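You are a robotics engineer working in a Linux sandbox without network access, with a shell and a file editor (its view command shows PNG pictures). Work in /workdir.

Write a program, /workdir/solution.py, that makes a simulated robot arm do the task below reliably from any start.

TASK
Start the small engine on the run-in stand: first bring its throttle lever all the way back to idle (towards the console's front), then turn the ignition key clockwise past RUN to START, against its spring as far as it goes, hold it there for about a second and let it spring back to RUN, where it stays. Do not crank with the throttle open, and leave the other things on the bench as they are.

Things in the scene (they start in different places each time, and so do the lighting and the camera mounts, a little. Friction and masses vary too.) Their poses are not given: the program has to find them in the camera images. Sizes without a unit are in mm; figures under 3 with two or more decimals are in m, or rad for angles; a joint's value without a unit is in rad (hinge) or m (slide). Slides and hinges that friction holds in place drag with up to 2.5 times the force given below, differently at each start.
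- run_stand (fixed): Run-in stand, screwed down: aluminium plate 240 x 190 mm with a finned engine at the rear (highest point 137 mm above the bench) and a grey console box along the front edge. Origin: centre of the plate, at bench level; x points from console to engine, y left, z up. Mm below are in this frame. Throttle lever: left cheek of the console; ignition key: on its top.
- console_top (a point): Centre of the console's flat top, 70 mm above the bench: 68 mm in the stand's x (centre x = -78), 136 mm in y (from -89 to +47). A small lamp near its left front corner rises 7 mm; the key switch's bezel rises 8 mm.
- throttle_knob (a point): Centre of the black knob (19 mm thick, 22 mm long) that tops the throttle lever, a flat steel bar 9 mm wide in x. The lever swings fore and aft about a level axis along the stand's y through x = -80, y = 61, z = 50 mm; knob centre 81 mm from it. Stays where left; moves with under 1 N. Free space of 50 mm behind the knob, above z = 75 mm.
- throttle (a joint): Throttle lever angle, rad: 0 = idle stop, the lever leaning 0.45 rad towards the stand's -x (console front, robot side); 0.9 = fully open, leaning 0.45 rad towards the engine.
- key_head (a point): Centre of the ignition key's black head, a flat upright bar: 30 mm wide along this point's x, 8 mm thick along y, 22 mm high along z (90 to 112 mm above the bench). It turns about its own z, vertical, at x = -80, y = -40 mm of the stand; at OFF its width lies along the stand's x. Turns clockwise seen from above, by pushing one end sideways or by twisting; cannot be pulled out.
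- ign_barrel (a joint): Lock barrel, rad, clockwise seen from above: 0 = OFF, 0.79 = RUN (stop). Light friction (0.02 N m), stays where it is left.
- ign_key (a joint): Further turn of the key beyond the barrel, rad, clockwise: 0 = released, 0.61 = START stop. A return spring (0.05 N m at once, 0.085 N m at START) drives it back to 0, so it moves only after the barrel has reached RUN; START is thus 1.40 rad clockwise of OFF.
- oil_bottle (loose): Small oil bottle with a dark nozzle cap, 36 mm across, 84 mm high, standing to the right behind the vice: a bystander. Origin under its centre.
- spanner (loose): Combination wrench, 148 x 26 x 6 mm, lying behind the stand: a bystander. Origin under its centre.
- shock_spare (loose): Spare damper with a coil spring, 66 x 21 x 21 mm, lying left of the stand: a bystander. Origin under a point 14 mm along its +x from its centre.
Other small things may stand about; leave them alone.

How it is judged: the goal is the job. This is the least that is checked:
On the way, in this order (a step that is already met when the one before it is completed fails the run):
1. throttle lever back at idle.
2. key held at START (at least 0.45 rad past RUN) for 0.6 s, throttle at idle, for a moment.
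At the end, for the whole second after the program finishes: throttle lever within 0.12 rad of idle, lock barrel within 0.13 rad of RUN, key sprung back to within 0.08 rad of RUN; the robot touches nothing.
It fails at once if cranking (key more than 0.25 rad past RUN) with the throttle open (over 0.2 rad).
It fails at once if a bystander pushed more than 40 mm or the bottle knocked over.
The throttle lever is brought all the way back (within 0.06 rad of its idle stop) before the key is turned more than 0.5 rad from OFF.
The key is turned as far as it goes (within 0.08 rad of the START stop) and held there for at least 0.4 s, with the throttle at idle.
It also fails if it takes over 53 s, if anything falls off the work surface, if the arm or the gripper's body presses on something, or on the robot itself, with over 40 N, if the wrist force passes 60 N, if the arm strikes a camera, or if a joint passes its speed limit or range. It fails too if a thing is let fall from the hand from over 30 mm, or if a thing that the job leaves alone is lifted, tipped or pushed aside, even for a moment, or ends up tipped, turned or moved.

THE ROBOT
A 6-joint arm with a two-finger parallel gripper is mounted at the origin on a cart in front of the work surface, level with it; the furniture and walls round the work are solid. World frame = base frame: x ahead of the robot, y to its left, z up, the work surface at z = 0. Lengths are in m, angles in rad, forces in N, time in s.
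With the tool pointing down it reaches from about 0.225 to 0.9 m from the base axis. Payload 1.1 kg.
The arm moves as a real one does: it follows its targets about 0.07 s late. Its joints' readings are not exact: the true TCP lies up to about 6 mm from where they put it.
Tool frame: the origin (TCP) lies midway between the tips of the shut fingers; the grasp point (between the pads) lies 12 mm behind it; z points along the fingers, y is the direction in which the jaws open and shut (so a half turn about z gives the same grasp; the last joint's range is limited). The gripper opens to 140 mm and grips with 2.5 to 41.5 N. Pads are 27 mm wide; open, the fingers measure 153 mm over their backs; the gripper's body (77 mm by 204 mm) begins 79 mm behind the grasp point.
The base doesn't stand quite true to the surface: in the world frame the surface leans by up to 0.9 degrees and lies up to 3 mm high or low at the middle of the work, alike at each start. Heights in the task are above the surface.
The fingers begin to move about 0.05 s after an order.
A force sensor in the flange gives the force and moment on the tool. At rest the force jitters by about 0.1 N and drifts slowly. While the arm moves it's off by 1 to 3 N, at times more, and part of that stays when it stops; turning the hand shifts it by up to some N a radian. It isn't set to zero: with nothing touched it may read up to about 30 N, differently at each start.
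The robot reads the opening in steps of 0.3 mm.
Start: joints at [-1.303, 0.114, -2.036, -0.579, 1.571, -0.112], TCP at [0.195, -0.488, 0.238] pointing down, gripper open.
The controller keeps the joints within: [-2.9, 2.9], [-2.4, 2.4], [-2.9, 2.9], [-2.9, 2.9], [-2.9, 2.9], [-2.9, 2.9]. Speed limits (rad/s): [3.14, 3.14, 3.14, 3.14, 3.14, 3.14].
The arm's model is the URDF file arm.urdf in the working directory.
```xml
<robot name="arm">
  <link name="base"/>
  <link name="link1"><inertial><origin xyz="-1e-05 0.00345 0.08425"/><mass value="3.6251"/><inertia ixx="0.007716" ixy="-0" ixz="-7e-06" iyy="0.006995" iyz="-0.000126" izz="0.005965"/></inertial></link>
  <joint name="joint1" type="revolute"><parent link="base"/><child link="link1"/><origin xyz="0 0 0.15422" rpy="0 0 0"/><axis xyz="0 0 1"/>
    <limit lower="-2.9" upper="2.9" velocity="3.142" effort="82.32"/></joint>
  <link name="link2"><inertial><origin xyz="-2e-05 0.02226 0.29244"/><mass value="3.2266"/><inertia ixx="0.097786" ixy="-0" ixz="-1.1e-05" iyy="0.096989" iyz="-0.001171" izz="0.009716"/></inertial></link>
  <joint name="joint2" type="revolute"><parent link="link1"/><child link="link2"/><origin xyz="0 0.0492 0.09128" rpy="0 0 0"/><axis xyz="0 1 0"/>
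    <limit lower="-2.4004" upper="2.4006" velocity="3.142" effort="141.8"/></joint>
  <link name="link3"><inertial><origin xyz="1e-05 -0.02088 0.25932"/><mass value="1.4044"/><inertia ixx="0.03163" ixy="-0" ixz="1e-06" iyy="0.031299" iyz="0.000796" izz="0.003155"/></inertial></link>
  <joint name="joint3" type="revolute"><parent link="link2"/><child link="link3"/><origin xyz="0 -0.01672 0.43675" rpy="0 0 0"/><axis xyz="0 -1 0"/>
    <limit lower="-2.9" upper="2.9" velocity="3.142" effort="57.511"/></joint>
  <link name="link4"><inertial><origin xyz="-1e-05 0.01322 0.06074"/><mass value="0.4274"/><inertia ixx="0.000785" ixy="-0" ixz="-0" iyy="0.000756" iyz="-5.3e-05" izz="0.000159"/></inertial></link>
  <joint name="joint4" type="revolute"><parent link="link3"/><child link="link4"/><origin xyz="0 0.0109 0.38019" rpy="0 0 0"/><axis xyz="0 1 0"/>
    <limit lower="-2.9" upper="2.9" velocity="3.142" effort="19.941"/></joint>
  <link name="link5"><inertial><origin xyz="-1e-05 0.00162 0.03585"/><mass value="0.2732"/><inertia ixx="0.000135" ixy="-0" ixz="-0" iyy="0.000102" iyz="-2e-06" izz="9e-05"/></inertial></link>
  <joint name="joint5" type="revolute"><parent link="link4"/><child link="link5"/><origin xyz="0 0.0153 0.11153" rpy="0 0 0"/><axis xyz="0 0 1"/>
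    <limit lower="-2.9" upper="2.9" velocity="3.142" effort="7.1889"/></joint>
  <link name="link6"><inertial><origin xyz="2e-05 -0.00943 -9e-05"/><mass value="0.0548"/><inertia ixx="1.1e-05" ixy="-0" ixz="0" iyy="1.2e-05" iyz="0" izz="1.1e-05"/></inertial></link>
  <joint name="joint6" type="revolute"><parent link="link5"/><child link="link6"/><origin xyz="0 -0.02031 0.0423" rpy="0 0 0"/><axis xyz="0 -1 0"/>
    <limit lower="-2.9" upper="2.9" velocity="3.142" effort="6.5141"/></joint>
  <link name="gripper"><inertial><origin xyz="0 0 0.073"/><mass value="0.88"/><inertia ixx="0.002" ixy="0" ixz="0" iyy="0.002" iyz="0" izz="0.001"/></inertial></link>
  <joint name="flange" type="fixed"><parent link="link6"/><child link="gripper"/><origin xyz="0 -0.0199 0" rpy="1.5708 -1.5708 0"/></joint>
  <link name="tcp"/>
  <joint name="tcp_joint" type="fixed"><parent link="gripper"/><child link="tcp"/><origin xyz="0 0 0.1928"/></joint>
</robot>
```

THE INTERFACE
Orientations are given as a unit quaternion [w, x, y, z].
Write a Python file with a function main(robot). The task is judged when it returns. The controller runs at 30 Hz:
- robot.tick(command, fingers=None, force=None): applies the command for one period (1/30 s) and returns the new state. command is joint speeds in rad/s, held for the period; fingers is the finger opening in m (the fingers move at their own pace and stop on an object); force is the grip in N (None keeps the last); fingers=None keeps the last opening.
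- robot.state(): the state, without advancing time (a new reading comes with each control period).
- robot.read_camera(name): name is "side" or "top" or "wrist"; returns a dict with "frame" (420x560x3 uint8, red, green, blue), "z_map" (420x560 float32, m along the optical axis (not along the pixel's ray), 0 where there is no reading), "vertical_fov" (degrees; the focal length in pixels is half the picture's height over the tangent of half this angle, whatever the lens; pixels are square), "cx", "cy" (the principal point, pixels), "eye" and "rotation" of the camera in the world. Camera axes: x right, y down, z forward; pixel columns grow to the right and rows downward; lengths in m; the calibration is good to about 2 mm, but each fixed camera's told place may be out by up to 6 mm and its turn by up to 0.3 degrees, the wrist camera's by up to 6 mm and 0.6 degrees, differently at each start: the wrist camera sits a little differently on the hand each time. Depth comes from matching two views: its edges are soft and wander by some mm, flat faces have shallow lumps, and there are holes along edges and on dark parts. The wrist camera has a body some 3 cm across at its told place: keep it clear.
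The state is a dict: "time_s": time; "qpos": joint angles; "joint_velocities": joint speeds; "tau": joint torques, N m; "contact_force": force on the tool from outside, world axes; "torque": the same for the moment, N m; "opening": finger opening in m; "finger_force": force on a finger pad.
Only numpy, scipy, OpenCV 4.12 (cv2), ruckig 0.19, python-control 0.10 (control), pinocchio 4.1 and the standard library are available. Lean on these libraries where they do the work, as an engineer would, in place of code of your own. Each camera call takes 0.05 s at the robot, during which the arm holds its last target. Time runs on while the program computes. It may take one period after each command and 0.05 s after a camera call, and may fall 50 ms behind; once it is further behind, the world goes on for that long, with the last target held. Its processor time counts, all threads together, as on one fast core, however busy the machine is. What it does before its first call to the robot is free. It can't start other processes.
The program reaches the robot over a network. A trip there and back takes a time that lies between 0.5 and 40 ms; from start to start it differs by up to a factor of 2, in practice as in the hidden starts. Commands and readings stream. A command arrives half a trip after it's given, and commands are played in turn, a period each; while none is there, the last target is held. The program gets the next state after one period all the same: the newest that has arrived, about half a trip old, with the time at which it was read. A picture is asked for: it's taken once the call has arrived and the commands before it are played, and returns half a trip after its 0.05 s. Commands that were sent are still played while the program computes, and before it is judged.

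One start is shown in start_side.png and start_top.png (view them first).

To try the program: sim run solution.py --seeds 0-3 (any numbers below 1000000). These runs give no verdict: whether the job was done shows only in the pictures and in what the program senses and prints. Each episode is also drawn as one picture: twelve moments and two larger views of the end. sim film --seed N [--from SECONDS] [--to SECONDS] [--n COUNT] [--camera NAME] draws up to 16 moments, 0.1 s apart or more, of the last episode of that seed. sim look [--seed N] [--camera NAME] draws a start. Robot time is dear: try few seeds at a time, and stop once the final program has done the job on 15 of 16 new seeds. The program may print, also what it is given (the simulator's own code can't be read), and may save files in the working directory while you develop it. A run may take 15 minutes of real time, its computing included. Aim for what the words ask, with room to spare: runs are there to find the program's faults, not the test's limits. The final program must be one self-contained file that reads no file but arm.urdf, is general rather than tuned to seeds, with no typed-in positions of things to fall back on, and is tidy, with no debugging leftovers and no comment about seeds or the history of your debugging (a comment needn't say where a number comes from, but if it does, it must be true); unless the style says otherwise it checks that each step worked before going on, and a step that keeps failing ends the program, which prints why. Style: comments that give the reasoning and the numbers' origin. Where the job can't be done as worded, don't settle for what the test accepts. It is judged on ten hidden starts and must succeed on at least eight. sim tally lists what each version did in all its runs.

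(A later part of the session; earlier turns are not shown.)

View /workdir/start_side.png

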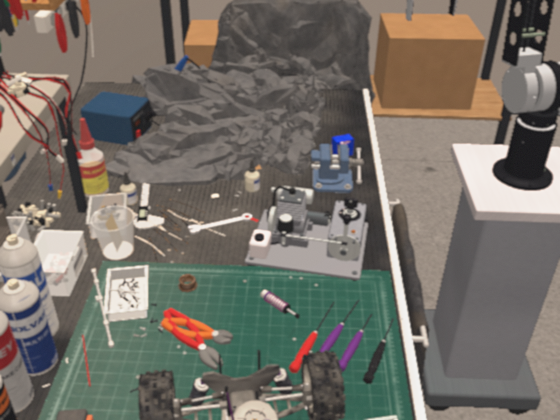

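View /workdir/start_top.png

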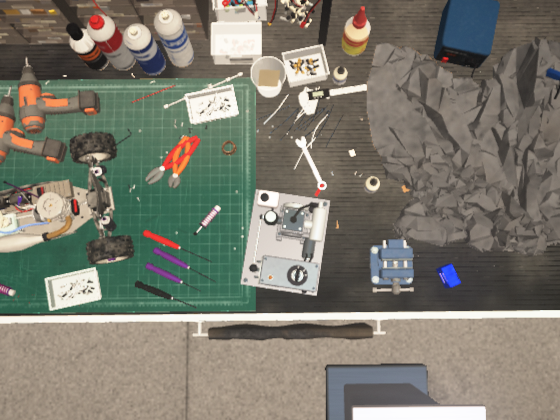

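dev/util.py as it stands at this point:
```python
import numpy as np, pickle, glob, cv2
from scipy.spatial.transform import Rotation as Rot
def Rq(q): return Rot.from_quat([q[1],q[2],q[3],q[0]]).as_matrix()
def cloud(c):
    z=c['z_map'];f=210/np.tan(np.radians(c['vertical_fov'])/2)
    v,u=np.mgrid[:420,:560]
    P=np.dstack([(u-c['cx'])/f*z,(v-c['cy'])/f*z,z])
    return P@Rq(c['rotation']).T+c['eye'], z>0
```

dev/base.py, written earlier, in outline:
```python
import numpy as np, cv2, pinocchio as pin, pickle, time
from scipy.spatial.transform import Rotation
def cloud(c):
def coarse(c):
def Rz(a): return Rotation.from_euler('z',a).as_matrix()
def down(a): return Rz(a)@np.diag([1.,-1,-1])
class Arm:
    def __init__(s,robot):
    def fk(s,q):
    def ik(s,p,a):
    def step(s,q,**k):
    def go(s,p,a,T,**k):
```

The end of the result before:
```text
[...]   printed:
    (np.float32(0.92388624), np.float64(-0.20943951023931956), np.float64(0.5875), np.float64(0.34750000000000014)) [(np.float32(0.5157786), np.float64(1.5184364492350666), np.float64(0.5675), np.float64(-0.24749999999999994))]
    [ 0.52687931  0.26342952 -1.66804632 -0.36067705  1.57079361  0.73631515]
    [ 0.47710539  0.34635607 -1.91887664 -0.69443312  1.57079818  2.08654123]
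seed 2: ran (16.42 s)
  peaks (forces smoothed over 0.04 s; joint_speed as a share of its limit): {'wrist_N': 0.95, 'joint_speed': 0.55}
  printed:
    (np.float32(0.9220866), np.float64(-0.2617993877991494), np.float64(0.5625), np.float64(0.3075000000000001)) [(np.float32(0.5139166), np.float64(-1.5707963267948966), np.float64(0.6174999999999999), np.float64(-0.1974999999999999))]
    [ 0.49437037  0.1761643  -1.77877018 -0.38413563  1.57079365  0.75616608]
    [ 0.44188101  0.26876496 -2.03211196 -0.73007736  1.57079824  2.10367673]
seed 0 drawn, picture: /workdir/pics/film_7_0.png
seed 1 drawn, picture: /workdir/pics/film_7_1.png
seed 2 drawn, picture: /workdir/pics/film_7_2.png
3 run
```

```bash
cd /workdir; cat > dev/v3.py <<'E'
import sys,time; sys.path.insert(0,'dev')
from util import *
import matplotlib; matplotlib.use('Agg'); import matplotlib.pyplot as plt
D=pickle.load(open(sorted(glob.glob('data/l_*'))[int(sys.argv[1])],'rb'))
ims=[];dz=[]
for s,q,c in D['v']:
    ims.append(c['frame'][...,::-1]);P,m=cloud(c)
    z=cv2.applyColorMap(np.clip(P[...,2]/.2*255,0,255).astype(np.uint8),cv2.COLORMAP_TURBO);z[~m]=0;dz.append(z)
for n,l in (('m.png',ims),('m2.png',dz)):
    l=l+[l[0]*0]*2
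    cv2.imwrite(n,np.vstack([np.hstack(l[i:i+3]) for i in (0,3,6)]))
E
python3 dev/v3.py 0
```

View /workdir/m.png

View /workdir/m2.png

View /workdir/pics/film_7_0.png

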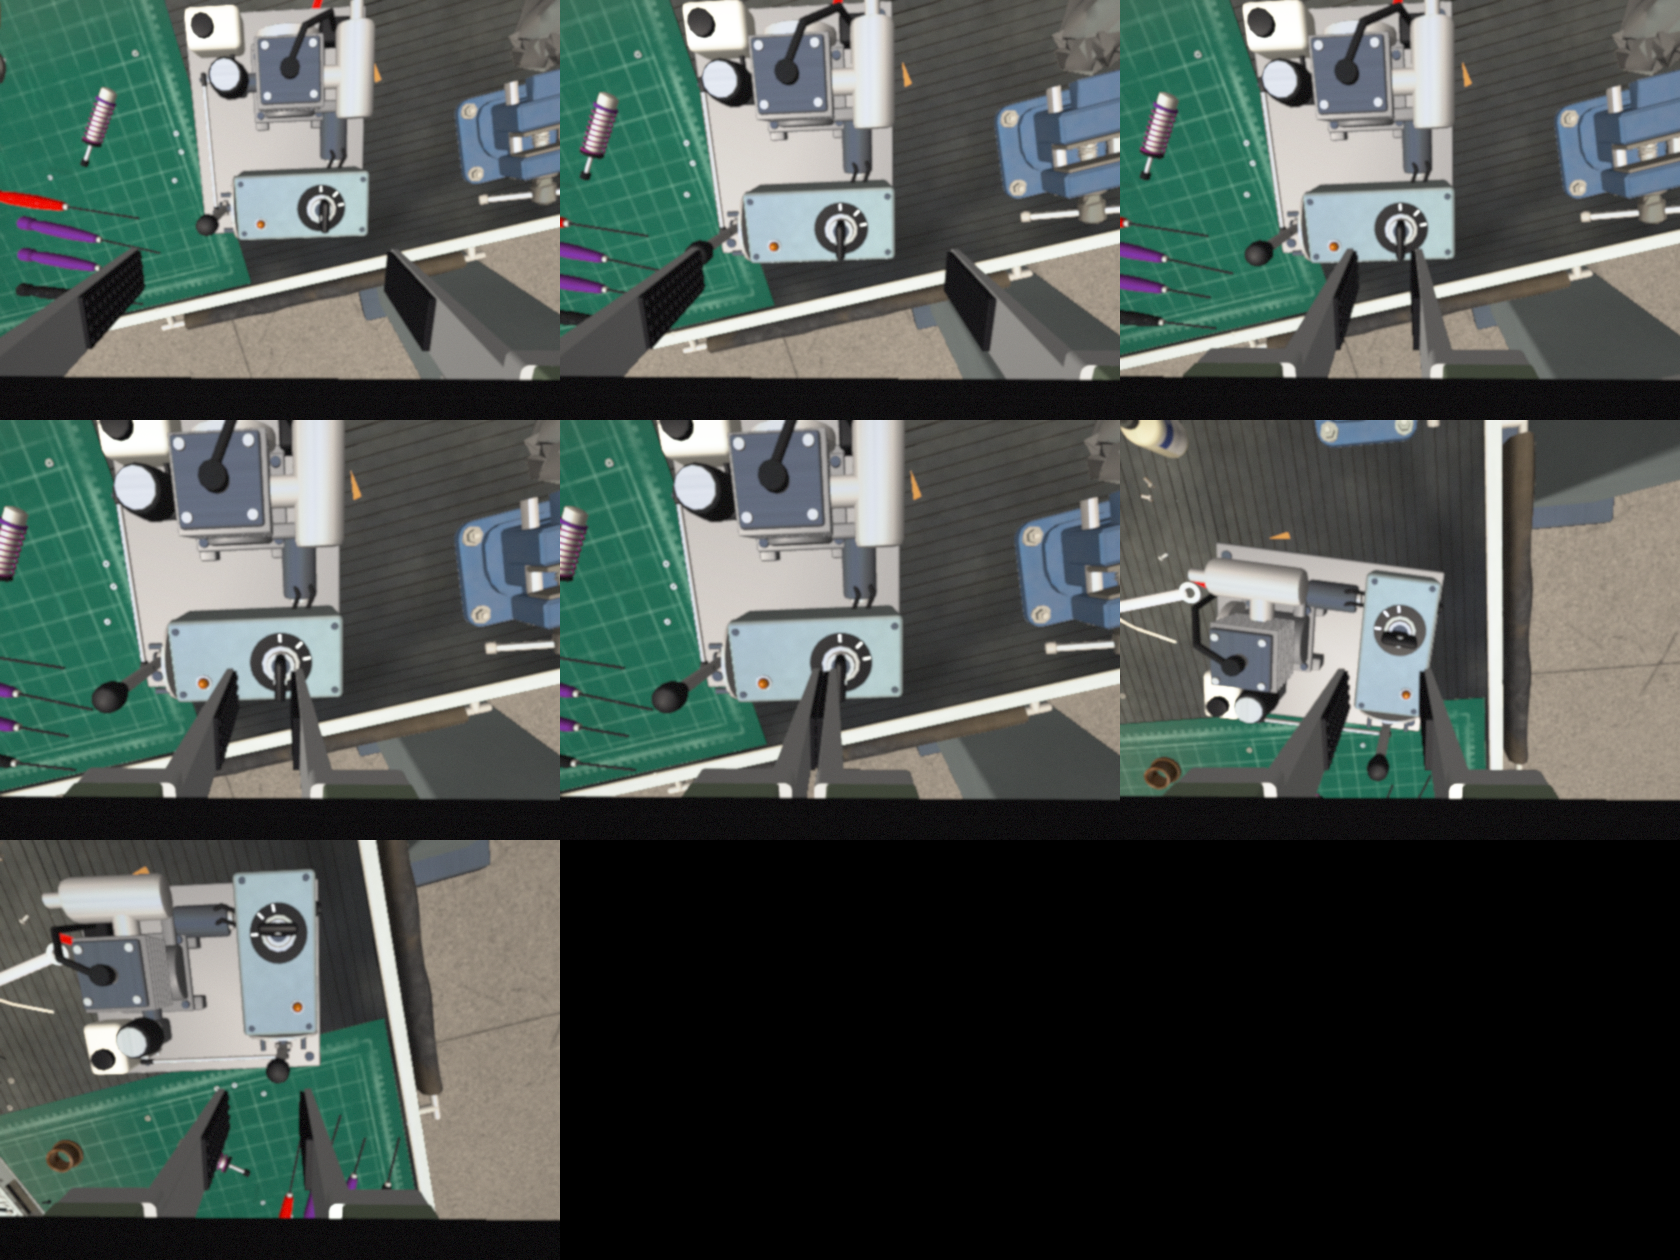

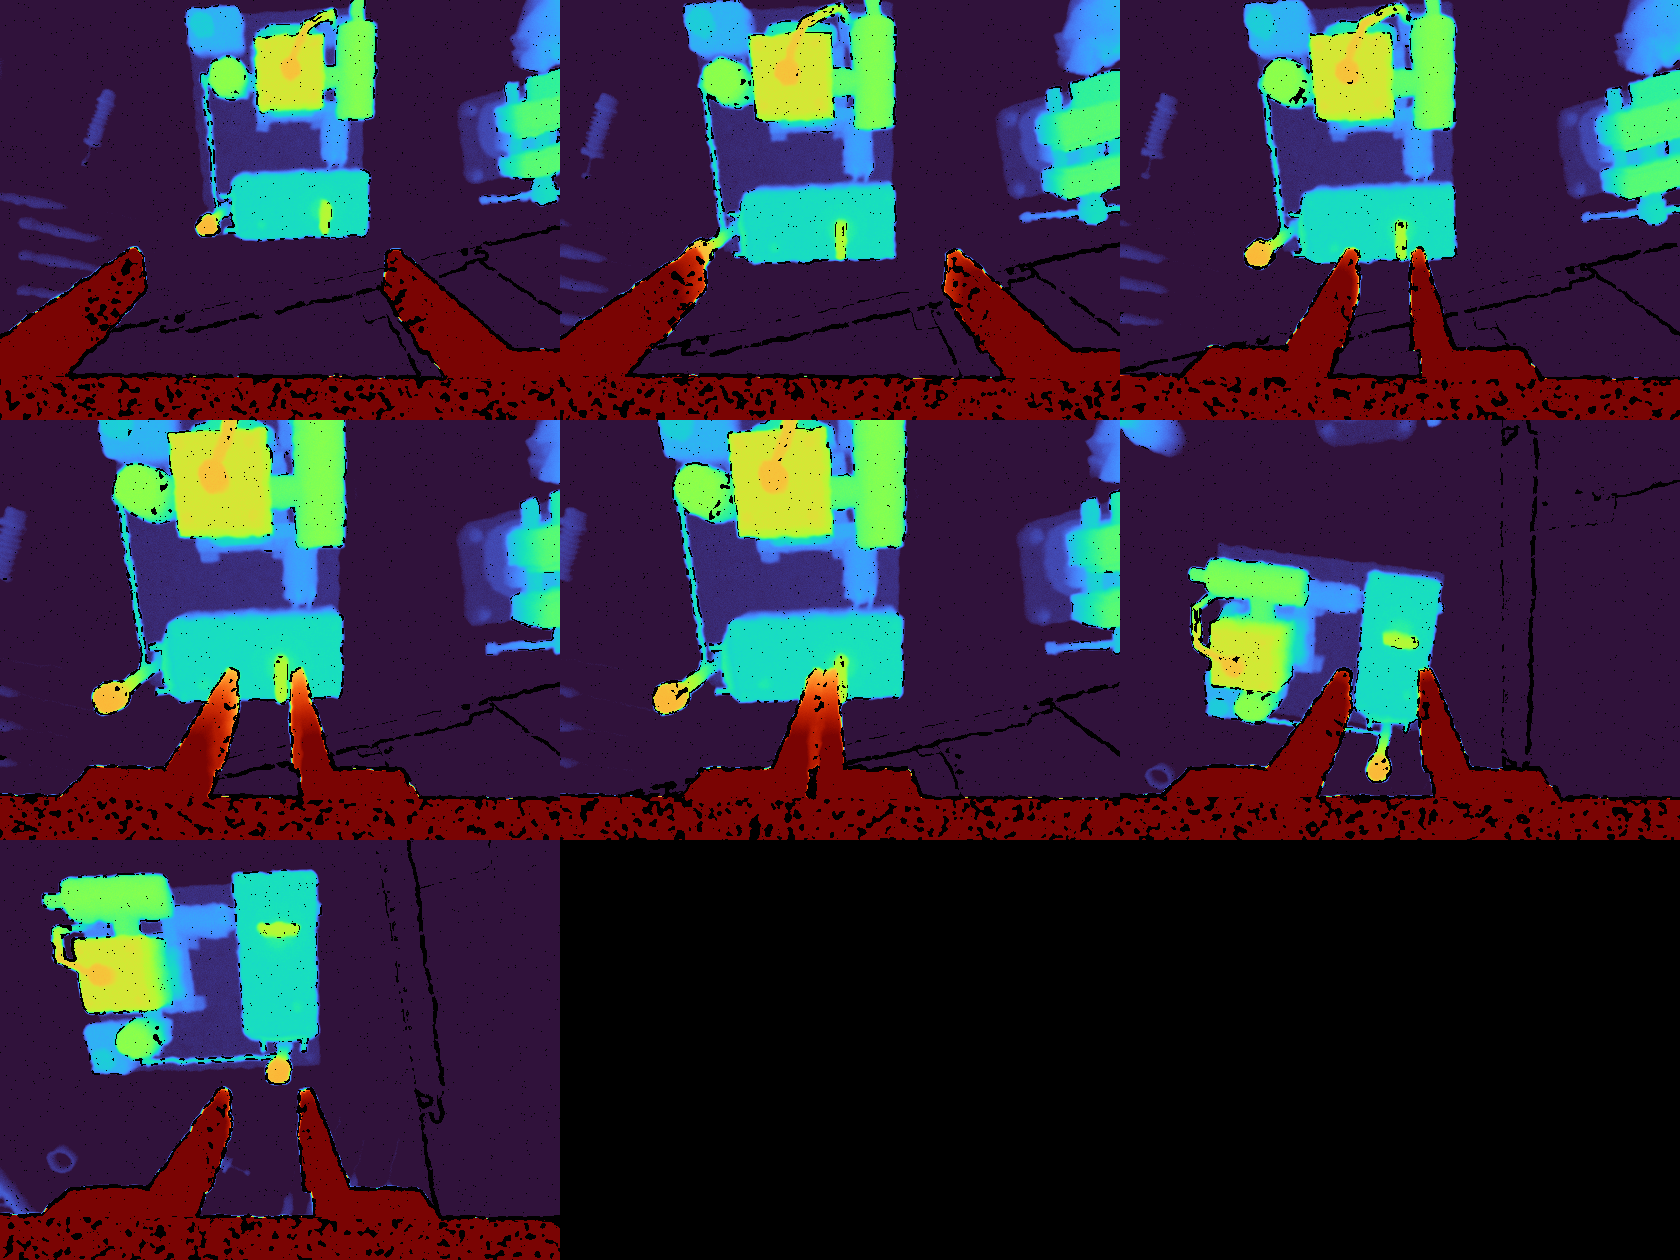

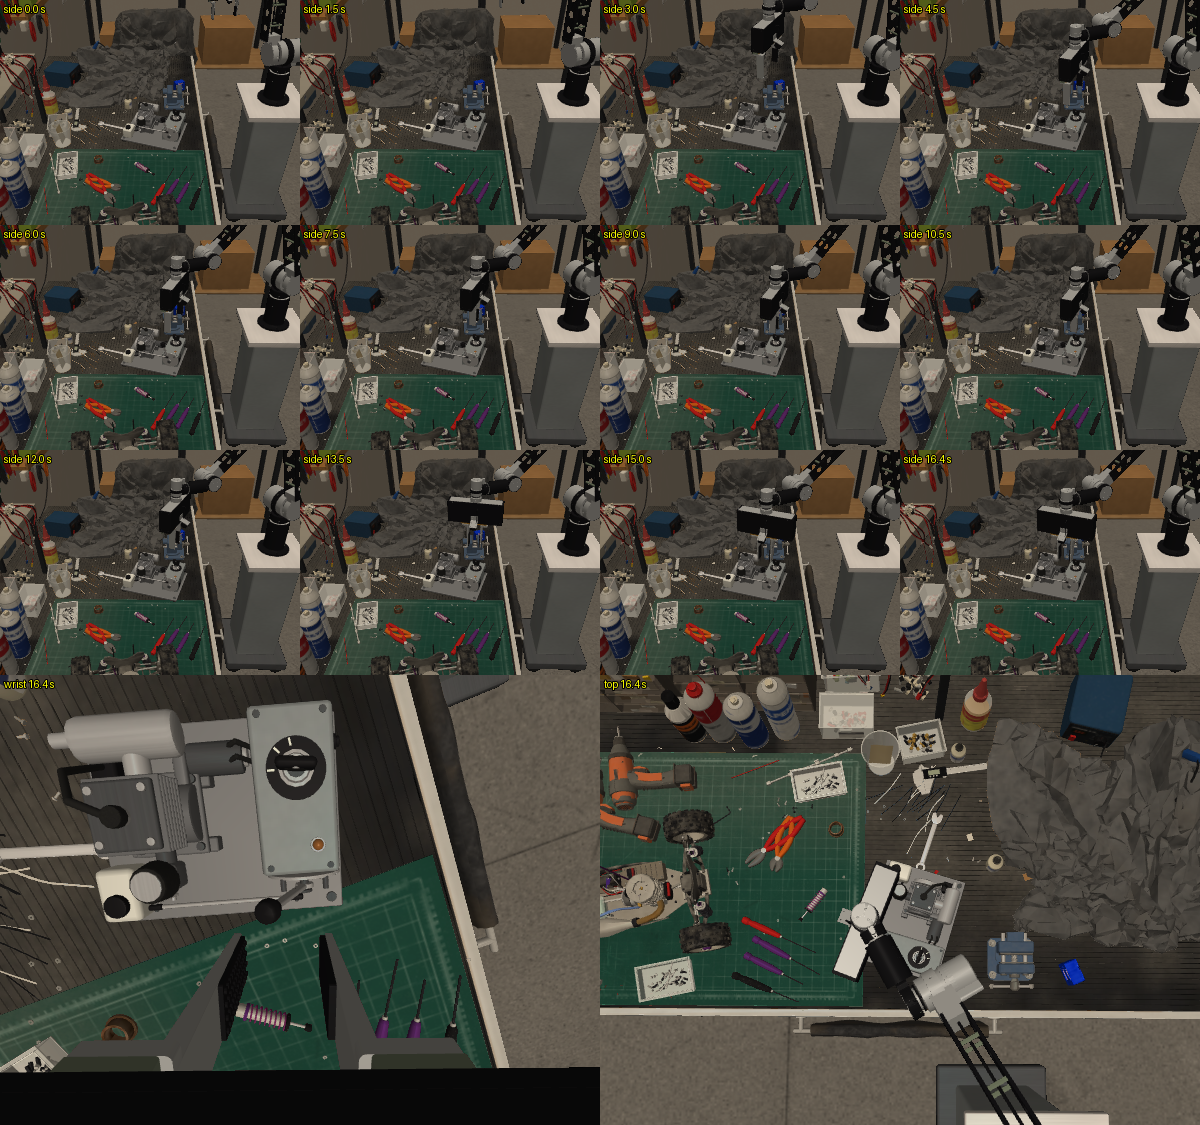

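```bash
cd /workdir; cat > dev/v4.py <<'E'
import sys,time; sys.path.insert(0,'dev')
from base import *
import glob
import matplotlib; matplotlib.use('Agg'); import matplotlib.pyplot as plt
np.set_printoptions(precision=1,suppress=True,linewidth=200)
fig,ax=plt.subplots(4,6,figsize=(24,16))
for n,f in enumerate(sorted(glob.glob('data/l_*'))):
    D=pickle.load(open(f,'rb'));a,x,y=D['co'];print(f)
    for k,vi in enumerate((0,2,5,6)):
        s,q,c=D['v'][vi];P,m=cloud(c);P=(P-[x,y,0])@Rz(a)
        r=m&(abs(P[...,0]+.078)<.05)&(abs(P[...,1]+.021)<.085)
        z0=np.median(P[r&(abs(P[...,2]-.07)<.02)][:,2])
        t=(r&(abs(P[...,2]-z0)<.004)).astype(np.uint8);t=cv2.morphologyEx(t,cv2.MORPH_OPEN,np.ones((3,3)))
        rect=cv2.minAreaRect((P[t>0][:,:2]*1000).astype(np.float32))
        kk=P[m&(np.hypot(P[...,0]+.08,P[...,1]+.04)<.03)&(P[...,2]>z0+.028)&(P[...,2]<z0+.055)]
        w,V=np.linalg.eigh(np.cov(kk[:,:2].T))
        kn=P[m&(abs(P[...,0]+.08)<.06)&(abs(P[...,1]-.061)<.02)&(P[...,2]>z0+.05)&(P[...,2]<z0+.08)]
        print(vi,'z0 %.1f'%(z0*1e3),np.array(rect[0]),np.array(rect[1]),'%.1f'%rect[2],'key',kk.mean(0)*1e3,'%.1f'%np.degrees(np.arctan(V[1,1]/V[0,1])),len(kk),'knob',kn.mean(0)*1e3,len(kn))
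        p=P[m&(abs(P[...,0]+.078)<.06)&(abs(P[...,1])<.11)&(P[...,2]<.15)&(P[...,2]>.05)]
        ax[k,2*n].scatter(p[:,0],p[:,1],c=p[:,2],s=3,cmap='turbo');ax[k,2*n].set_aspect(1)
        ax[k,2*n+1].scatter(p[:,0],p[:,2],c=p[:,1],s=3,cmap='turbo');ax[k,2*n+1].set_aspect(1);ax[k,2*n+1].grid()
plt.tight_layout();plt.savefig('m.png',dpi=75)
fig,ax=plt.subplots(3,3,figsize=(20,14))
for n,f in enumerate(sorted(glob.glob('data/l_*'))):
    L=pickle.load(open(f,'rb'))['log'];t=[s['time_s'] for q,s in L]
    ax[0,n].plot(t,[s['contact_force']-L[0][1]['contact_force'] for q,s in L]);ax[1,n].plot(t,[s['torque']-L[0][1]['torque'] for q,s in L]);ax[2,n].plot(t,[s['qpos']-q for q,s in L]);ax[2,n].set_ylim(-.01,.01)
plt.tight_layout();plt.savefig('m2.png',dpi=70)
E
python3 dev/v4.py
```

View /workdir/m.png

View /workdir/m2.png

```text
data/l_1799215744317.pkl
0 z0 63.6 [-87.8 -30.7] [ 66.4 137.5] 2.5 key [-88.2 -50.1 102.3] -1.4 290 knob [-88.6  49.7 130.1] 305
2 z0 63.6 [-87.2 -24.3] [ 66.6 148.4] 2.3 key [-88.  -50.1 102.3] 1.2 332 knob [-88.   49.8 130.2] 501
5 z0 63.7 [-87.9 -19.2] [ 66.1 149.7] 2.7 key [-88.4 -45.9 101.8] -2.3 388 knob [-88.1  54.1 129.3] 421
6 z0 63.9 [-87.2 -24. ] [ 66.7 138.4] 1.5 key [-88.7 -44.  102.7] -1.1 456 knob [-88.7  55.4 131.6] 466
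data/l_1799215748508.pkl
0 z0 69.5 [-88.  -27.1] [ 66.  144.8] 4.3 key [-87.3 -51.3 107.4] 0.3 297 knob [-67.1  48.1 132.1] 328
2 z0 69.5 [-87.1 -25.6] [ 67. 148.] 4.8 key [-86.7 -52.6 107.5] -0.5 319 knob [-67.   47.9 132.6] 475
5 z0 69.6 [-88.1 -22.6] [ 65.4 148.8] 3.6 key [-88.6 -49.9 107.4] -1.3 423 knob [-70.4  50.5 131.3] 330
6 z0 69.7 [-88.  -24.7] [ 65.5 142.2] 4.8 key [-89.1 -47.3 108.3] 0.0 503 knob [-68.9  52.8 132.5] 435
data/l_1799215753013.pkl
0 z0 65.9 [-78.  -26.8] [ 66.3 144.5] 4.5 key [-76.9 -50.6 104. ] 3.2 285 knob [-88.9  48.3 132.8] 317
2 z0 66.1 [-77.8 -24.5] [ 67.7 149.2] 5.0 key [-77.4 -51.5 105. ] 2.8 381 knob [-88.1  47.4 133.1] 495
5 z0 66.2 [-73.5 -25.3] [ 65.9 151.2] 4.0 key [-73.7 -52.7 104. ] -11.9 416 knob [-85.   47.3 133.1] 343
6 z0 66.1 [-72.8 -27.9] [ 65.9 146.2] 4.2 key [-72.9 -52.  104.8] 2.4 503 knob [-84.2  48.2 133.9] 405
```

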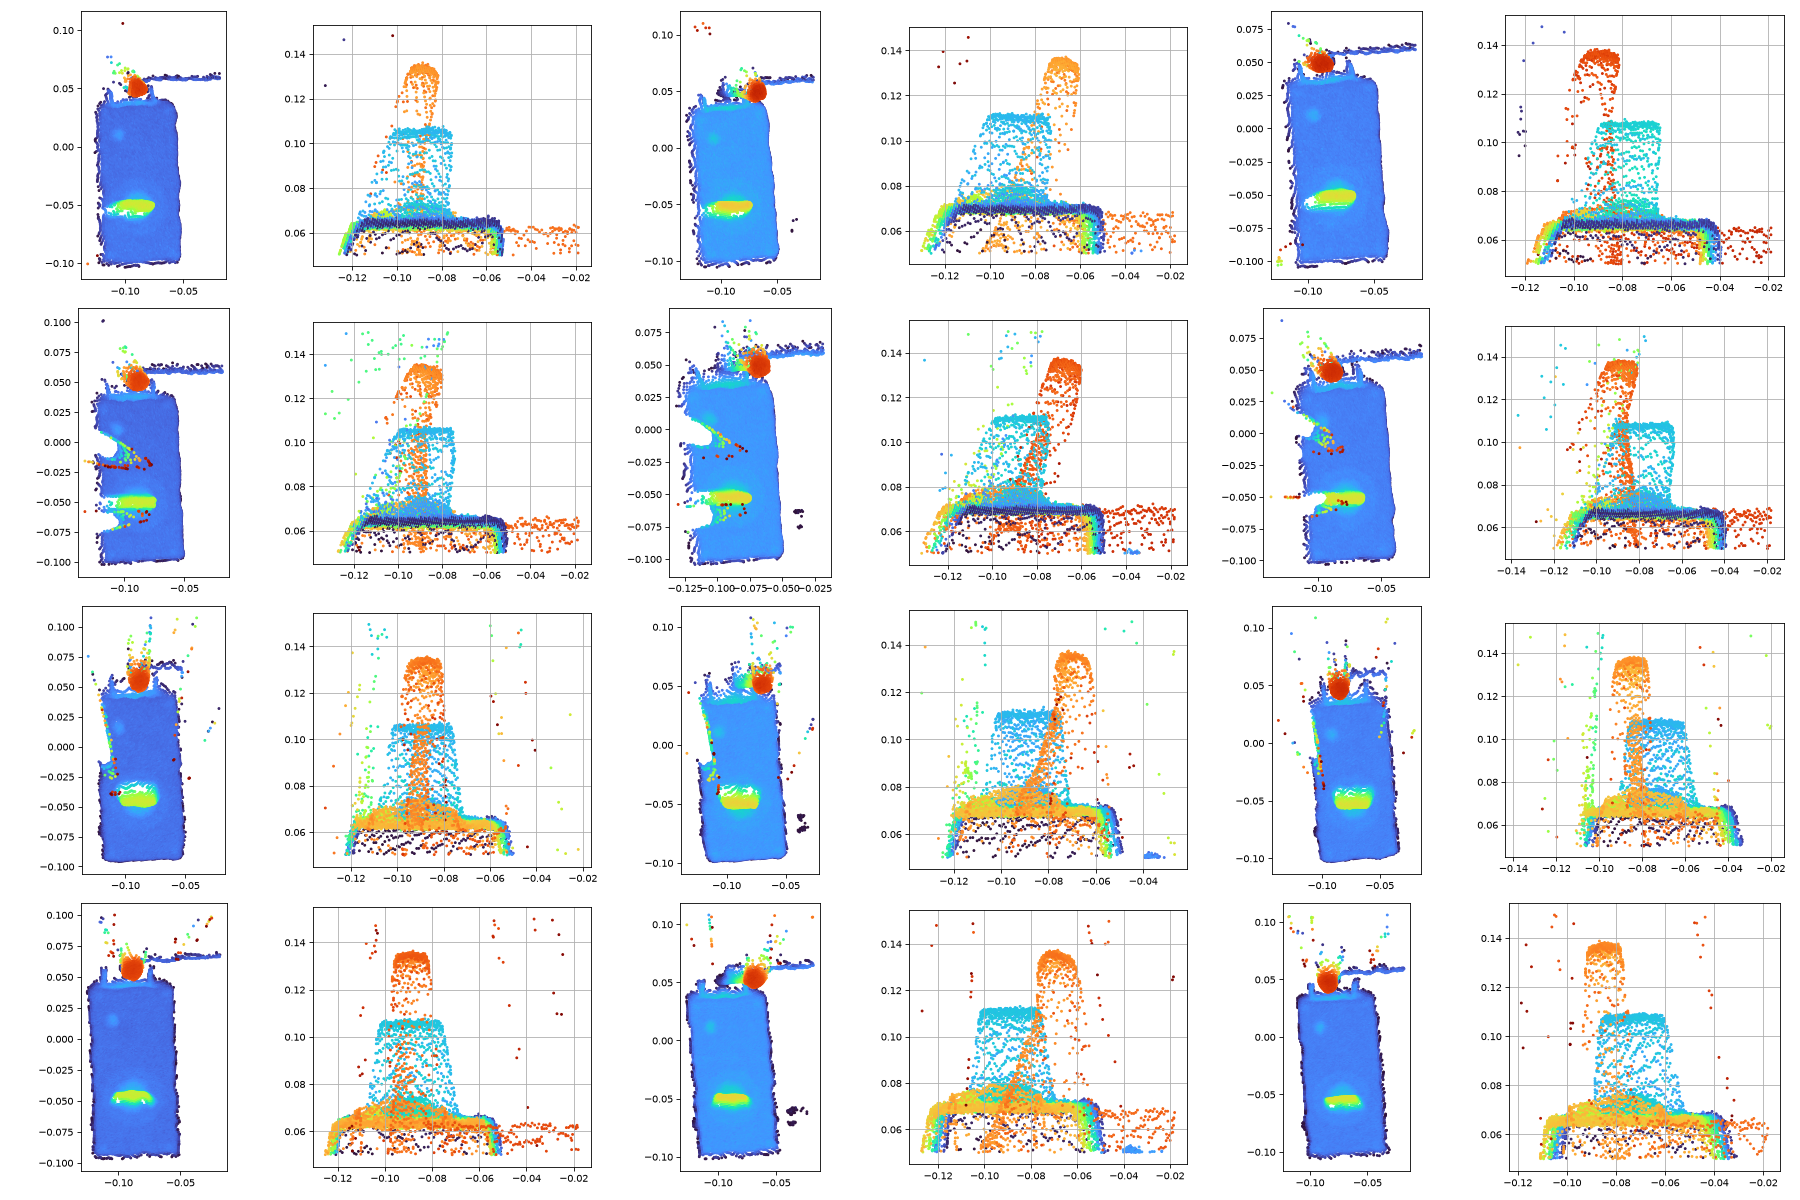

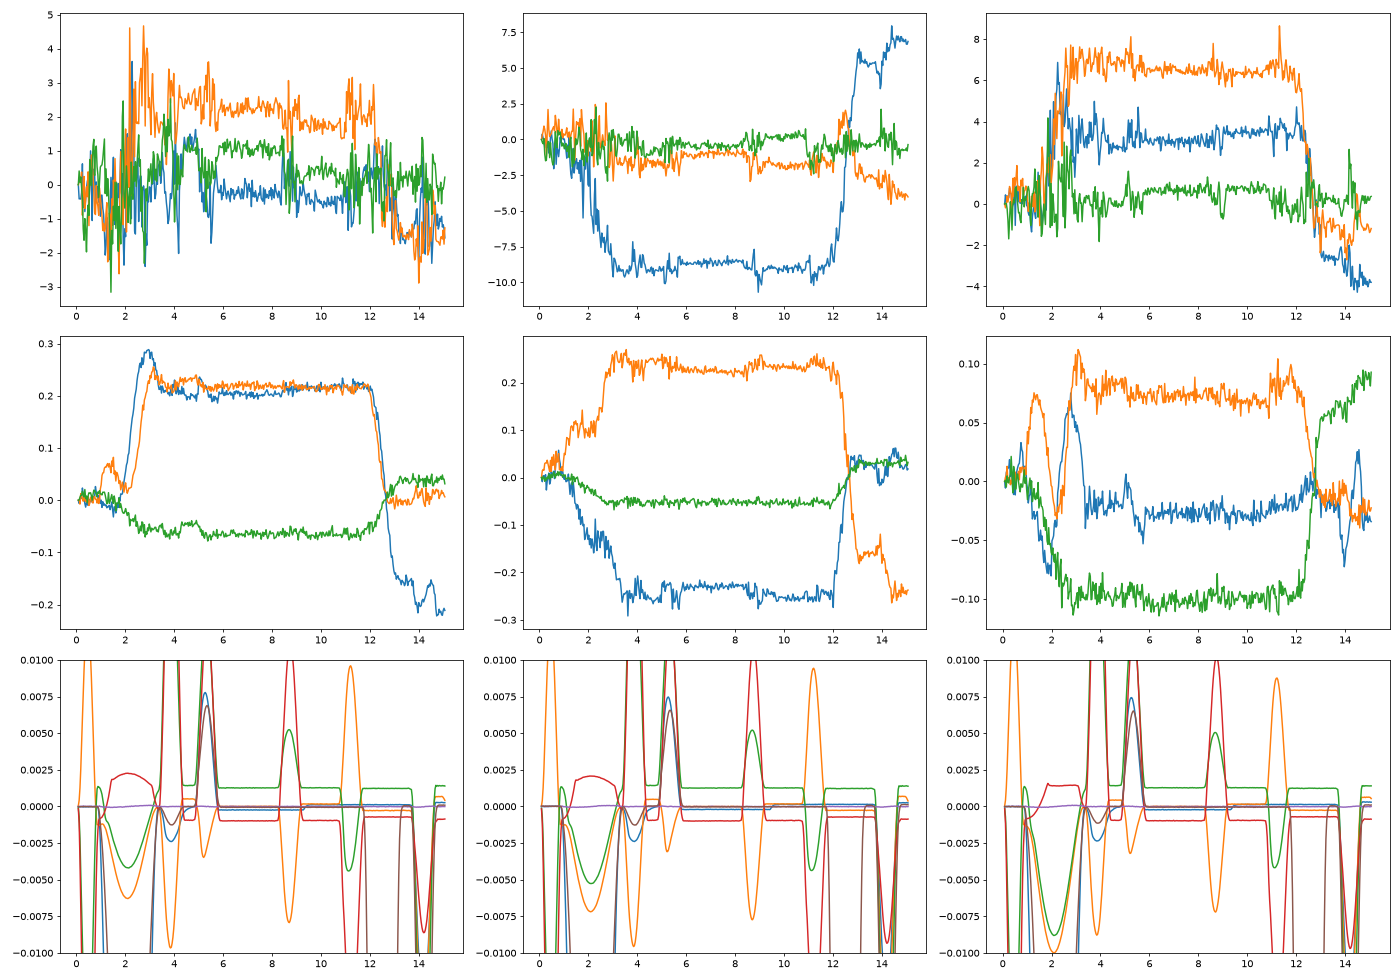

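```bash
cd /workdir; cat > solution.py <<'E'
"""Start the engine on the run-in stand: throttle back to idle, then key to START.

1. The top camera finds the stand to about a centimetre.
2. The wrist camera measures console, key and knob from two views half a turn apart.
3. A finger pad pushes the throttle knob to the front until the idle stop is felt.
4. The hand grips the key, turns it until the START stop is felt, holds it there and
   opens slowly, so that the spring takes the key back to RUN.
Each step is checked before the next begins. Units are m, rad, N and s.
"""
from dataclasses import dataclass

import cv2
import numpy as np
import pinocchio as pin
import ruckig
from scipy import ndimage
from scipy.spatial.transform import Rotation

DT = 1 / 30
JOINT_RANGE = np.array([2.9, 2.4, 2.9, 2.9, 2.9, 2.9]) - 0.03
JOINT_SPEED = 0.8 * 3.14

# The stand in its own frame, from the task's description.
CONSOLE_Z = 0.070
CONSOLE_WIDTH = 0.068
KEY_XY = np.array([-0.080, -0.040])
KEY_TOP = 0.112
KEY_THICKNESS = 0.008
RUN, START = 0.79, 1.40
LEVER_X, LEVER_Y = -0.080, 0.061
LEVER_LENGTH = 0.081
IDLE_LEAN = 0.45
KNOB_RADIUS = 0.0095

# Its outline from above as (x from, x to, y from, y to, height). Plate and console are
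# from the description; the engine's parts were read off the top camera's depth map.
OUTLINE = [
    (-0.120, 0.120, -0.095, 0.095, 0.008),   # plate
    (-0.112, -0.044, -0.089, 0.047, 0.070),  # console
    (0.015, 0.080, -0.035, 0.018, 0.130),    # cylinder
    (0.015, 0.100, -0.082, -0.050, 0.100),   # silencer
    (0.030, 0.062, 0.025, 0.060, 0.095),     # air filter
    (0.078, 0.115, 0.040, 0.085, 0.060),     # tank
]

# Heights of the fingertips.
TRAVEL_Z = 0.30   # the depth maps show nothing above 0.2 m on the way to the stand
HOVER_Z = 0.18    # 38 mm above the knob, the stand's highest part
PUSH_Z = 0.112    # 11 mm below the knob's centre at its lowest, so the pad's flat meets it
GRIP_Z = 0.091    # the pads cover the key's head and stay 13 mm above the bezel

# Speed limits of the hand as (m/s, rad/s).
FAST, CAREFUL, CREEP = (0.45, 1.8), (0.06, 0.8), (0.007, 0.2)

WIDE_OPEN = 0.140
ATTEMPTS = 3


class Failure(Exception):
    """A step did not work; the message says why."""


def rot_z(angle):
    return Rotation.from_euler("z", angle).as_matrix()


@dataclass
class Stand:
    """The stand's frame in the world."""
    origin: np.ndarray
    yaw: float

    def pose(self, x, y, z, turn):
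        """Hand pose (x, y, z, yaw) in the world for one given in the stand's frame."""
        return np.append(self.origin + rot_z(self.yaw) @ [x, y, z], self.yaw + turn)

    def local(self, points):
        return (points - self.origin) @ rot_z(self.yaw)


class Arm:
    """Moves the hand, always pointing down, in straight lines of (x, y, z, yaw)."""

    def __init__(self, robot):
        self.model = pin.buildModelFromUrdf("arm.urdf")
        self.data = self.model.createData()
        self.tcp = self.model.getFrameId("tcp")
        self.robot = robot
        self.state = robot.state()
        self.q = np.array(self.state["qpos"])   # the commanded joint angles
        self.pose = self.measured_pose()        # the commanded pose

    def forward(self, q):
        pin.framesForwardKinematics(self.model, self.data, q)
        return self.data.oMf[self.tcp].copy()

    def measured_pose(self):
        hand = self.forward(np.array(self.state["qpos"]))
        return np.append(hand.translation, np.arctan2(hand.rotation[1, 0], hand.rotation[0, 0]))

    def inverse(self, pose):
        """Newton's method from the last command, which keeps the arm's posture."""
        rotation = rot_z(pose[3]) @ np.diag([1.0, -1.0, -1.0])
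        q = self.q.copy()
        for _ in range(10):
            hand = self.forward(q)
            error = np.append(pose[:3] - hand.translation, pin.log3(rotation @ hand.rotation.T))
            if np.abs(error).max() < 1e-6:
                if np.all(np.abs(q) < JOINT_RANGE) and np.abs(q - self.q).max() < JOINT_SPEED * DT:
                    return q
                break
            jacobian = pin.computeFrameJacobian(self.model, self.data, q, self.tcp,
                                                pin.LOCAL_WORLD_ALIGNED)
            q = q + np.linalg.solve(jacobian, error)
        raise Failure(f"the pose {np.round(pose, 3)} is beyond the joints' limits")

    def step(self, pose, fingers=None, grip=None):
        q = self.inverse(pose)
        self.state = self.robot.tick((q - self.q) / DT, fingers=fingers, force=grip)
        self.q, self.pose = q, pose

    def move(self, goal, speed, fingers=None, until=None):
        """Go to `goal`. Returns True if `until()` stopped the move on the way."""
        plan = ruckig.InputParameter(4)
        plan.current_position = list(self.pose)
        plan.target_position = list(goal)
        plan.max_velocity = [speed[0]] * 3 + [speed[1]]
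        plan.max_acceleration = [1.0] * 3 + [5.0]   # gentle: a tenth of g
        plan.max_jerk = [8.0] * 3 + [40.0]
        plan.synchronization = ruckig.Synchronization.Phase
        path = ruckig.Trajectory(4)
        ruckig.Ruckig(4).calculate(plan, path)
        for t in np.arange(DT, path.duration + DT, DT):
            self.step(np.array(path.at_time(min(t, path.duration))[0]), fingers)
            if until is not None and until():
                return True
        return False

    def hold(self, seconds, fingers=None, grip=None):
        for _ in range(round(seconds / DT)):
            self.step(self.pose, fingers, grip)

    def set_fingers(self, opening, grip=None):
        """Open or shut the jaws and wait until they have arrived or met something."""
        self.hold(0.2, opening, grip)
        for _ in range(20):
            before = self.state["opening"]
            self.hold(0.1)
            if abs(self.state["opening"] - before) < 0.0004:   # one step of the reading
                return

    def wrench(self):
        return np.append(self.state["contact_force"], self.state["torque"])

    def resting_wrench(self):
        """Force and moment at rest: 0.2 s to catch up with the target, 0.2 s of averaging."""
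        self.hold(0.2)
        readings = []
        for _ in range(6):
            self.step(self.pose)
            readings.append(self.wrench())
        return np.mean(readings, axis=0)

    def lower(self, goal):
        """Come down to `goal` through what should be free space."""
        zero = self.resting_wrench()
        # 10 N is well above the sensor's error in motion and far below the 60 N allowed.
        if self.move(goal, CAREFUL, until=lambda: np.linalg.norm((self.wrench() - zero)[:3]) > 10):
            raise Failure("the fingers struck something on the way down")

    def lift(self, stand):
        """Go straight up, clear of the stand."""
        goal = self.pose.copy()
        goal[2] = max(goal[2], stand.origin[2] + HOVER_Z)
        self.move(goal, FAST)


# ---------------------------------------------------------------- seeing

def point_map(shot):
    """The world point of every pixel, NaN where there is no depth."""
    depth = np.where(shot["z_map"] > 0, shot["z_map"], np.nan)
    rows, cols = np.indices(depth.shape)
    focal = depth.shape[0] / 2 / np.tan(np.radians(shot["vertical_fov"]) / 2)
    points = np.dstack([(cols - shot["cx"]) / focal * depth,
                        (rows - shot["cy"]) / focal * depth, depth])
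    rotation = Rotation.from_quat(np.roll(shot["rotation"], -1)).as_matrix()
    return points @ rotation.T + shot["eye"]


def find_stand(robot):
    """Match the stand's outline to the top camera's height map of all within reach."""
    cell, corner, shape = 0.005, np.array([0.1, -0.9]), (180, 360)
    points = point_map(robot.read_camera("top")).reshape(-1, 3)
    points = points[np.isfinite(points[:, 2])]
    index = np.floor((points[:, :2] - corner) / cell).astype(int)
    inside = np.all((index >= 0) & (index < shape), axis=1)
    heights = np.zeros(shape, np.float32)
    np.maximum.at(heights, tuple(index[inside].T), points[inside, 2])
    heights = cv2.morphologyEx(heights, cv2.MORPH_CLOSE, np.ones((3, 3)))

    half = 30   # cells: 150 mm holds the plate at nearly any angle
    grid = np.mgrid[-half:half + 1, -half:half + 1] * cell
    best_score, best = -1.0, None
    for yaw in np.radians(np.arange(-90, 91, 3)):   # the console faces the robot's side
        x, y = np.tensordot(rot_z(-yaw)[:2, :2], grid, 1)
        template = np.zeros(x.shape, np.float32)
        for x0, x1, y0, y1, height in OUTLINE:
            template[(x > x0) & (x < x1) & (y > y0) & (y < y1)] = height
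        template = cv2.GaussianBlur(template, (0, 0), 1.2)   # depth edges are soft
        scores = cv2.matchTemplate(heights, template, cv2.TM_CCOEFF_NORMED)
        if scores.max() > best_score:
            peak = np.array(np.unravel_index(scores.argmax(), scores.shape))
            best_score = scores.max()
            best = Stand(np.append(corner + (peak + half + 0.5) * cell, 0.0), yaw)
    if best_score < 0.7:   # measured: the stand scores about 0.9, the clutter about 0.5
        raise Failure(f"no stand in the top view (best match {best_score:.2f})")
    return best


def largest_patch(points, mask, name, least):
    """The points of the mask's largest connected part; drops the strays at depth edges."""
    labels, _ = ndimage.label(mask, np.ones((3, 3)))
    sizes = np.bincount(labels[mask], minlength=1)
    if sizes.max() < least:
        raise Failure(f"the wrist camera does not see the {name}")
    return points[labels == sizes.argmax()]


@dataclass
class View:
    """What one wrist view shows."""
    stand: Stand       # pinned to the key's axis, which is where accuracy counts
    key_angle: float   # clockwise from OFF
    throttle: float    # from idle


def measure(shot, guess):
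    """Measure console, key and knob; `guess` need only be good to about 20 mm."""
    points = guess.local(point_map(shot))
    x, y, z = np.moveaxis(points, -1, 0)
    from_key = np.hypot(x - KEY_XY[0], y - KEY_XY[1])

    # The console's top gives height and yaw. The lever's bracket adjoins its left end,
    # so only the long front and rear edges of the rectangle are relied on.
    near = (np.abs(x - KEY_XY[0]) < 0.060) & (y > -0.115) & (y < 0.070)
    top_z = np.median(largest_patch(points, near & (np.abs(z - CONSOLE_Z) < 0.02),
                                    "console", 3000)[:, 2])
    top = largest_patch(points, near & (np.abs(z - top_z) < 0.004), "console", 3000)
    _, sides, degrees = cv2.minAreaRect(top[:, :2].astype(np.float32) * 1000)
    if abs(min(sides) / 1000 - CONSOLE_WIDTH) > 0.008:
        raise Failure(f"what should be the console is {min(sides):.0f} mm wide")
    yaw = np.radians((degrees + 45) % 90 - 45)
    height = z - top_z + CONSOLE_Z   # above the bench

    # The top 8 mm of the key's head form a bar: its middle is the axis, its length the angle.
    head = largest_patch(points, (from_key < 0.045) & (np.abs(height - KEY_TOP) < 0.008),
                         "key", 60)[:, :2]
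    along = np.linalg.eigh(np.cov(head.T))[1][:, 1]
    key_angle = yaw - np.arctan2(along[1], along[0])
    key_angle = (key_angle + np.pi / 4) % np.pi - np.pi / 4   # the bar's two ends look alike
    origin = (np.append(head.mean(axis=0), top_z)
              - rot_z(yaw) @ np.append(KEY_XY, CONSOLE_Z))

    # The knob's centre is always 123 mm or more up, so all above 122 mm is its upper half.
    swept = (np.abs(x - LEVER_X) < 0.065) & (np.abs(y - LEVER_Y) < 0.035)
    knob = largest_patch(points, swept & (height > 0.122) & (height < 0.146), "knob", 60)
    knob_x = Stand(origin, yaw).local(knob.mean(axis=0))[0]
    throttle = IDLE_LEAN + np.arcsin(np.clip((knob_x - LEVER_X) / LEVER_LENGTH, -1, 1))

    stand = Stand(guess.origin + rot_z(guess.yaw) @ origin, guess.yaw + yaw)
    return View(stand, key_angle, throttle)


def mean_view(views):
    stand = Stand(np.mean([v.stand.origin for v in views], axis=0),
                  np.mean([v.stand.yaw for v in views]))
    return View(stand, np.mean([v.key_angle for v in views]),
                np.mean([v.throttle for v in views]))


def look(arm, stand, side):
    """Look from above the key, with the camera to the stand's left (1) or right (-1).

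    The jaws then lie along the stand's x, and wide open they hide none of the console.
    """
    arm.move(stand.pose(KEY_XY[0], KEY_XY[1] - side * 0.02, HOVER_Z + 0.01, side * np.pi / 2),
             FAST, fingers=WIDE_OPEN)
    arm.set_fingers(WIDE_OPEN)
    return retry("looking", lambda: mean_view(
        [measure(arm.robot.read_camera("wrist"), stand) for _ in range(3)]))


def survey(arm):
    """Find the stand as the hand has to reach it.

    The wrist camera's mounting error (up to 6 mm and 0.6 degrees) turns with the hand, so
    it cancels in the mean of two views half a turn apart. The joints' reading error is the
    same when looking as when gripping, and drops out too.
    """
    rough = retry("finding the stand", lambda: find_stand(arm.robot))
    arm.move(np.r_[arm.pose[:2], TRAVEL_Z, arm.pose[3]], FAST)
    arm.move(rough.pose(*KEY_XY, TRAVEL_Z, -np.pi / 2), FAST)
    right = look(arm, rough, -1)
    left = look(arm, rough, 1)
    return mean_view([right, left])


# ---------------------------------------------------------------- acting

def close_throttle(arm, stand, throttle):
    """Straddle the knob and push it with the rear pad until the idle stop is felt."""
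    opening = 0.044   # 12 mm of room on either side of the knob
    knob_x = LEVER_X + LEVER_LENGTH * np.sin(throttle - IDLE_LEAN)
    stop_x = LEVER_X - LEVER_LENGTH * np.sin(IDLE_LEAN) + KNOB_RADIUS - opening / 2

    def at(x, z=PUSH_Z):
        return stand.pose(x, LEVER_Y, z, np.pi / 2)

    arm.move(at(knob_x, HOVER_Z), FAST, fingers=opening)
    arm.set_fingers(opening, grip=30)   # firm, so that the jaws do not yield to the push
    arm.lower(at(knob_x))
    zero = arm.resting_wrench()

    def resistance(wrench):
        return (wrench - zero)[:3] @ rot_z(stand.yaw)[:, 0]

    # The lever drags with under 2.5 N and the moving sensor errs by up to 3 N: 7 N is the stop.
    def blocked():
        return resistance(arm.wrench()) > 7

    arm.move(at(stop_x + 0.005), CAREFUL, until=blocked)
    felt = False
    while not felt and arm.move(at(stop_x - 0.008), CREEP, until=blocked):
        felt = resistance(arm.resting_wrench()) > 4   # a spike of noise does not last
    reached = stand.local(arm.measured_pose()[:3])[0]
    arm.move(at(reached + 0.010), CAREFUL)
    print(f"throttle: stop felt {felt}, {1000 * (reached - stop_x):+.1f} mm from where expected")
    return felt


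def crank(arm, stand, key_angle):
    def at(angle, z=GRIP_Z):
        return stand.pose(*KEY_XY, z, -angle)

    opening = 0.036
    angle = np.clip(key_angle, 0, RUN)
    arm.move(at(angle, HOVER_Z), FAST, fingers=opening)
    arm.set_fingers(opening, grip=10)
    arm.lower(at(angle))
    arm.resting_wrench()
    arm.set_fingers(0.0)
    print("grip", arm.state["opening"])
    arm.resting_wrench()
    arm.move(at(START - 0.15), CAREFUL)
    arm.resting_wrench()
    arm.move(at(START + 0.15), CREEP)
    arm.hold(1.0)
    for width in np.linspace(arm.state["opening"], opening, 30):
        arm.step(arm.pose, width)
    arm.set_fingers(0.045)


def retry(name, attempt):
    for _ in range(ATTEMPTS):
        try:
            return attempt()
        except Failure as failure:
            reason = failure
            print(f"{name}: {reason}")
    raise Failure(f"{name} failed {ATTEMPTS} times, last because {reason}")


def main(robot):
    arm = Arm(robot)
    view = survey(arm)
    print(view, arm.state["time_s"])
    stand = view.stand
    close_throttle(arm, stand, view.throttle)
    arm.lift(stand)
    print(look(arm, stand, 1), arm.state["time_s"])
    crank(arm, stand, view.key_angle)
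    arm.lift(stand)
    print(look(arm, stand, -1), arm.state["time_s"])
E
cat > dev/wrap.py <<'E'

# ---- dev logging wrapper
import pickle as _p, time as _t
_main = main
class _R:
    def __init__(s, r): s.r=r; s.L=[]; s.C=[]
    def state(s): return s.r.state()
    def tick(s, c, fingers=None, force=None):
        st=s.r.tick(c, fingers=fingers, force=force); s.L.append((np.array(c),fingers,st)); return st
    def read_camera(s, n):
        c=s.r.read_camera(n); s.C.append((n,len(s.L),c)); return c
def main(robot):
    r=_R(robot)
    try: _main(r)
    finally:
        f='data/r_%d.pkl'%(_t.time()*1000); print(f); _p.dump((r.L,r.C),open(f,'wb'))
E
cat > dev/plot.py <<'E'
import sys,pickle,numpy as np,pinocchio as pin
import matplotlib; matplotlib.use('Agg'); import matplotlib.pyplot as plt
m=pin.buildModelFromUrdf('arm.urdf');d=m.createData();fi=m.getFrameId('tcp')
t0=float(sys.argv[1]);fs=sys.argv[2:]
fig,ax=plt.subplots(5,len(fs),figsize=(9*len(fs),16),squeeze=False,sharex='col')
for n,f in enumerate(fs):
    L,C=pickle.load(open(f,'rb'));S=[l[2] for l in L if l[2]['time_s']>t0];t=[s['time_s'] for s in S];g=lambda k:np.array([s[k] for s in S])
    P=[]
    for q in g('qpos'):
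        pin.framesForwardKinematics(m,d,q);T=d.oMf[fi];P.append(np.r_[T.translation,np.arctan2(T.rotation[1,0],T.rotation[0,0])])
    P=np.array(P)
    ax[0,n].plot(t,g('contact_force')-g('contact_force')[0]);ax[0,n].set_title(f)
    ax[1,n].plot(t,g('torque')[:,2]-g('torque')[0,2],t,g('tau')[:,5])
    ax[2,n].plot(t,g('opening')*1e3,t,g('finger_force'));ax[2,n].set_ylim(0,50)
    ax[3,n].plot(t,(P[:,:3]-P[0,:3])*1e3);ax[4,n].plot(t,P[:,3])
    for a in ax[:,n]:a.grid()
plt.tight_layout();plt.savefig('m.png',dpi=min(80,2000/9/len(fs)))
E
python3 - <<'E'
import sys,glob,pickle,time; sys.path.insert(0,'.')
from solution import *
for f in sorted(glob.glob('data/l_*')):
    D=pickle.load(open(f,'rb'));a,x,y=D['co']
    for i in (0,6):
        t=time.time()
        try: print(measure(D['v'][i][2],Stand(np.array([x,y,0]),a)),time.time()-t)
        except Failure as e: print(e)
E
cat solution.py dev/wrap.py > dev/logged.py; sim run dev/logged.py --seeds 0-1
```

```text
View(stand=Stand(origin=array([ 0.55136057,  0.30268837, -0.00639931]), yaw=np.float64(-0.22832775764708413)), key_angle=np.float64(0.07759448538508318), throttle=np.float64(0.48579845930285126)) 0.10873913764953613
View(stand=Stand(origin=array([ 0.55231751,  0.30842886, -0.00609041]), yaw=np.float64(-0.23428784142646503)), key_angle=np.float64(0.04075541974062169), throttle=np.float64(0.48584795833494)) 0.08764076232910156
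View(stand=Stand(origin=array([ 5.70836536e-01,  2.80646313e-01, -4.73417229e-04]), yaw=np.float64(-0.29849520513383815)), key_angle=np.float64(0.06641013213607971), throttle=np.float64(0.7890893705276085)) 0.08481812477111816
View(stand=Stand(origin=array([ 5.70587603e-01,  2.85963893e-01, -3.28227938e-04]), yaw=np.float64(-0.2876215724985043)), key_angle=np.float64(0.07975467965404714), throttle=np.float64(0.7997276171479263)) 0.07836675643920898
View(stand=Stand(origin=array([ 0.58739128,  0.34104288, -0.00412067]), yaw=np.float64(-0.15543577985188145)), key_angle=np.float64(0.024459547480003785), throttle=np.float64(0.36309373736715034)) 0.06657242774963379
View(stand=Stand(origin=array([ 0.5900837 ,  0.34063459, -0.00389504]), yaw=np.float64(-0.1360779360007464)), key_angle=np.float64(0.01907686737455183), throttle=np.float64(0.39565596329423725)) 0.06299757957458496
seed 0: ran (29.62 s)
  peaks (forces smoothed over 0.04 s; joint_speed as a share of its limit): {'wrist_N': 12.97, 'joint_speed': 0.58}
  printed:
    View(stand=Stand(origin=array([ 5.72159442e-01,  2.81747501e-01, -4.03803982e-04]), yaw=np.float64(-0.28888262227361194)), key_angle=np.float64(0.0798323925791958), throttle=np.float64(0.7923717077199588)) 6.7833
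    throttle: stop felt True, -1.1 mm from where expected
    View(stand=Stand(origin=array([ 5.73290381e-01,  2.80483555e-01, -5.58562079e-04]), yaw=np.float64(-0.2836626592577925)), key_angle=np.float64(0.06399423977128056), throttle=np.float64(0.008186838267307317)) 15.275
    grip 0.007896
    View(stand=Stand(origin=array([ 5.69936079e-01,  2.83542354e-01, -3.63700120e-04]), yaw=np.float64(-0.29466203571354904)), key_angle=np.float64(0.7984273523853539), throttle=np.float64(-0.0014624870758103703)) 28.1667
    data/r_1799216011066.pkl
seed 1: ran (29.19 s)
  peaks (forces smoothed over 0.04 s; joint_speed as a share of its limit): {'wrist_N': 9.93, 'joint_speed': 0.58}
  printed:
    View(stand=Stand(origin=array([ 0.58599946,  0.33905864, -0.00399718]), yaw=np.float64(-0.13566866084959778)), key_angle=np.float64(0.05701838941866836), throttle=np.float64(0.4070847199450952)) 6.9083
    throttle: stop felt True, -0.3 mm from where expected
    View(stand=Stand(origin=array([ 0.58269164,  0.33874839, -0.00406478]), yaw=np.float64(-0.1344931951197478)), key_angle=np.float64(0.05961560819314323), throttle=np.float64(0.009256173963603787)) 14.8333
    grip 0.007896
    View(stand=Stand(origin=array([ 0.58956875,  0.33927012, -0.00388388]), yaw=np.float64(-0.140742653371192)), key_angle=np.float64(0.7967230790206754), throttle=np.float64(-0.007147641449740116)) 27.725
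    data/r_1799216021586.pkl
seed 0 drawn, picture: /workdir/pics/film_9_0.png
seed 1 drawn, picture: /workdir/pics/film_9_1.png
2 run
```

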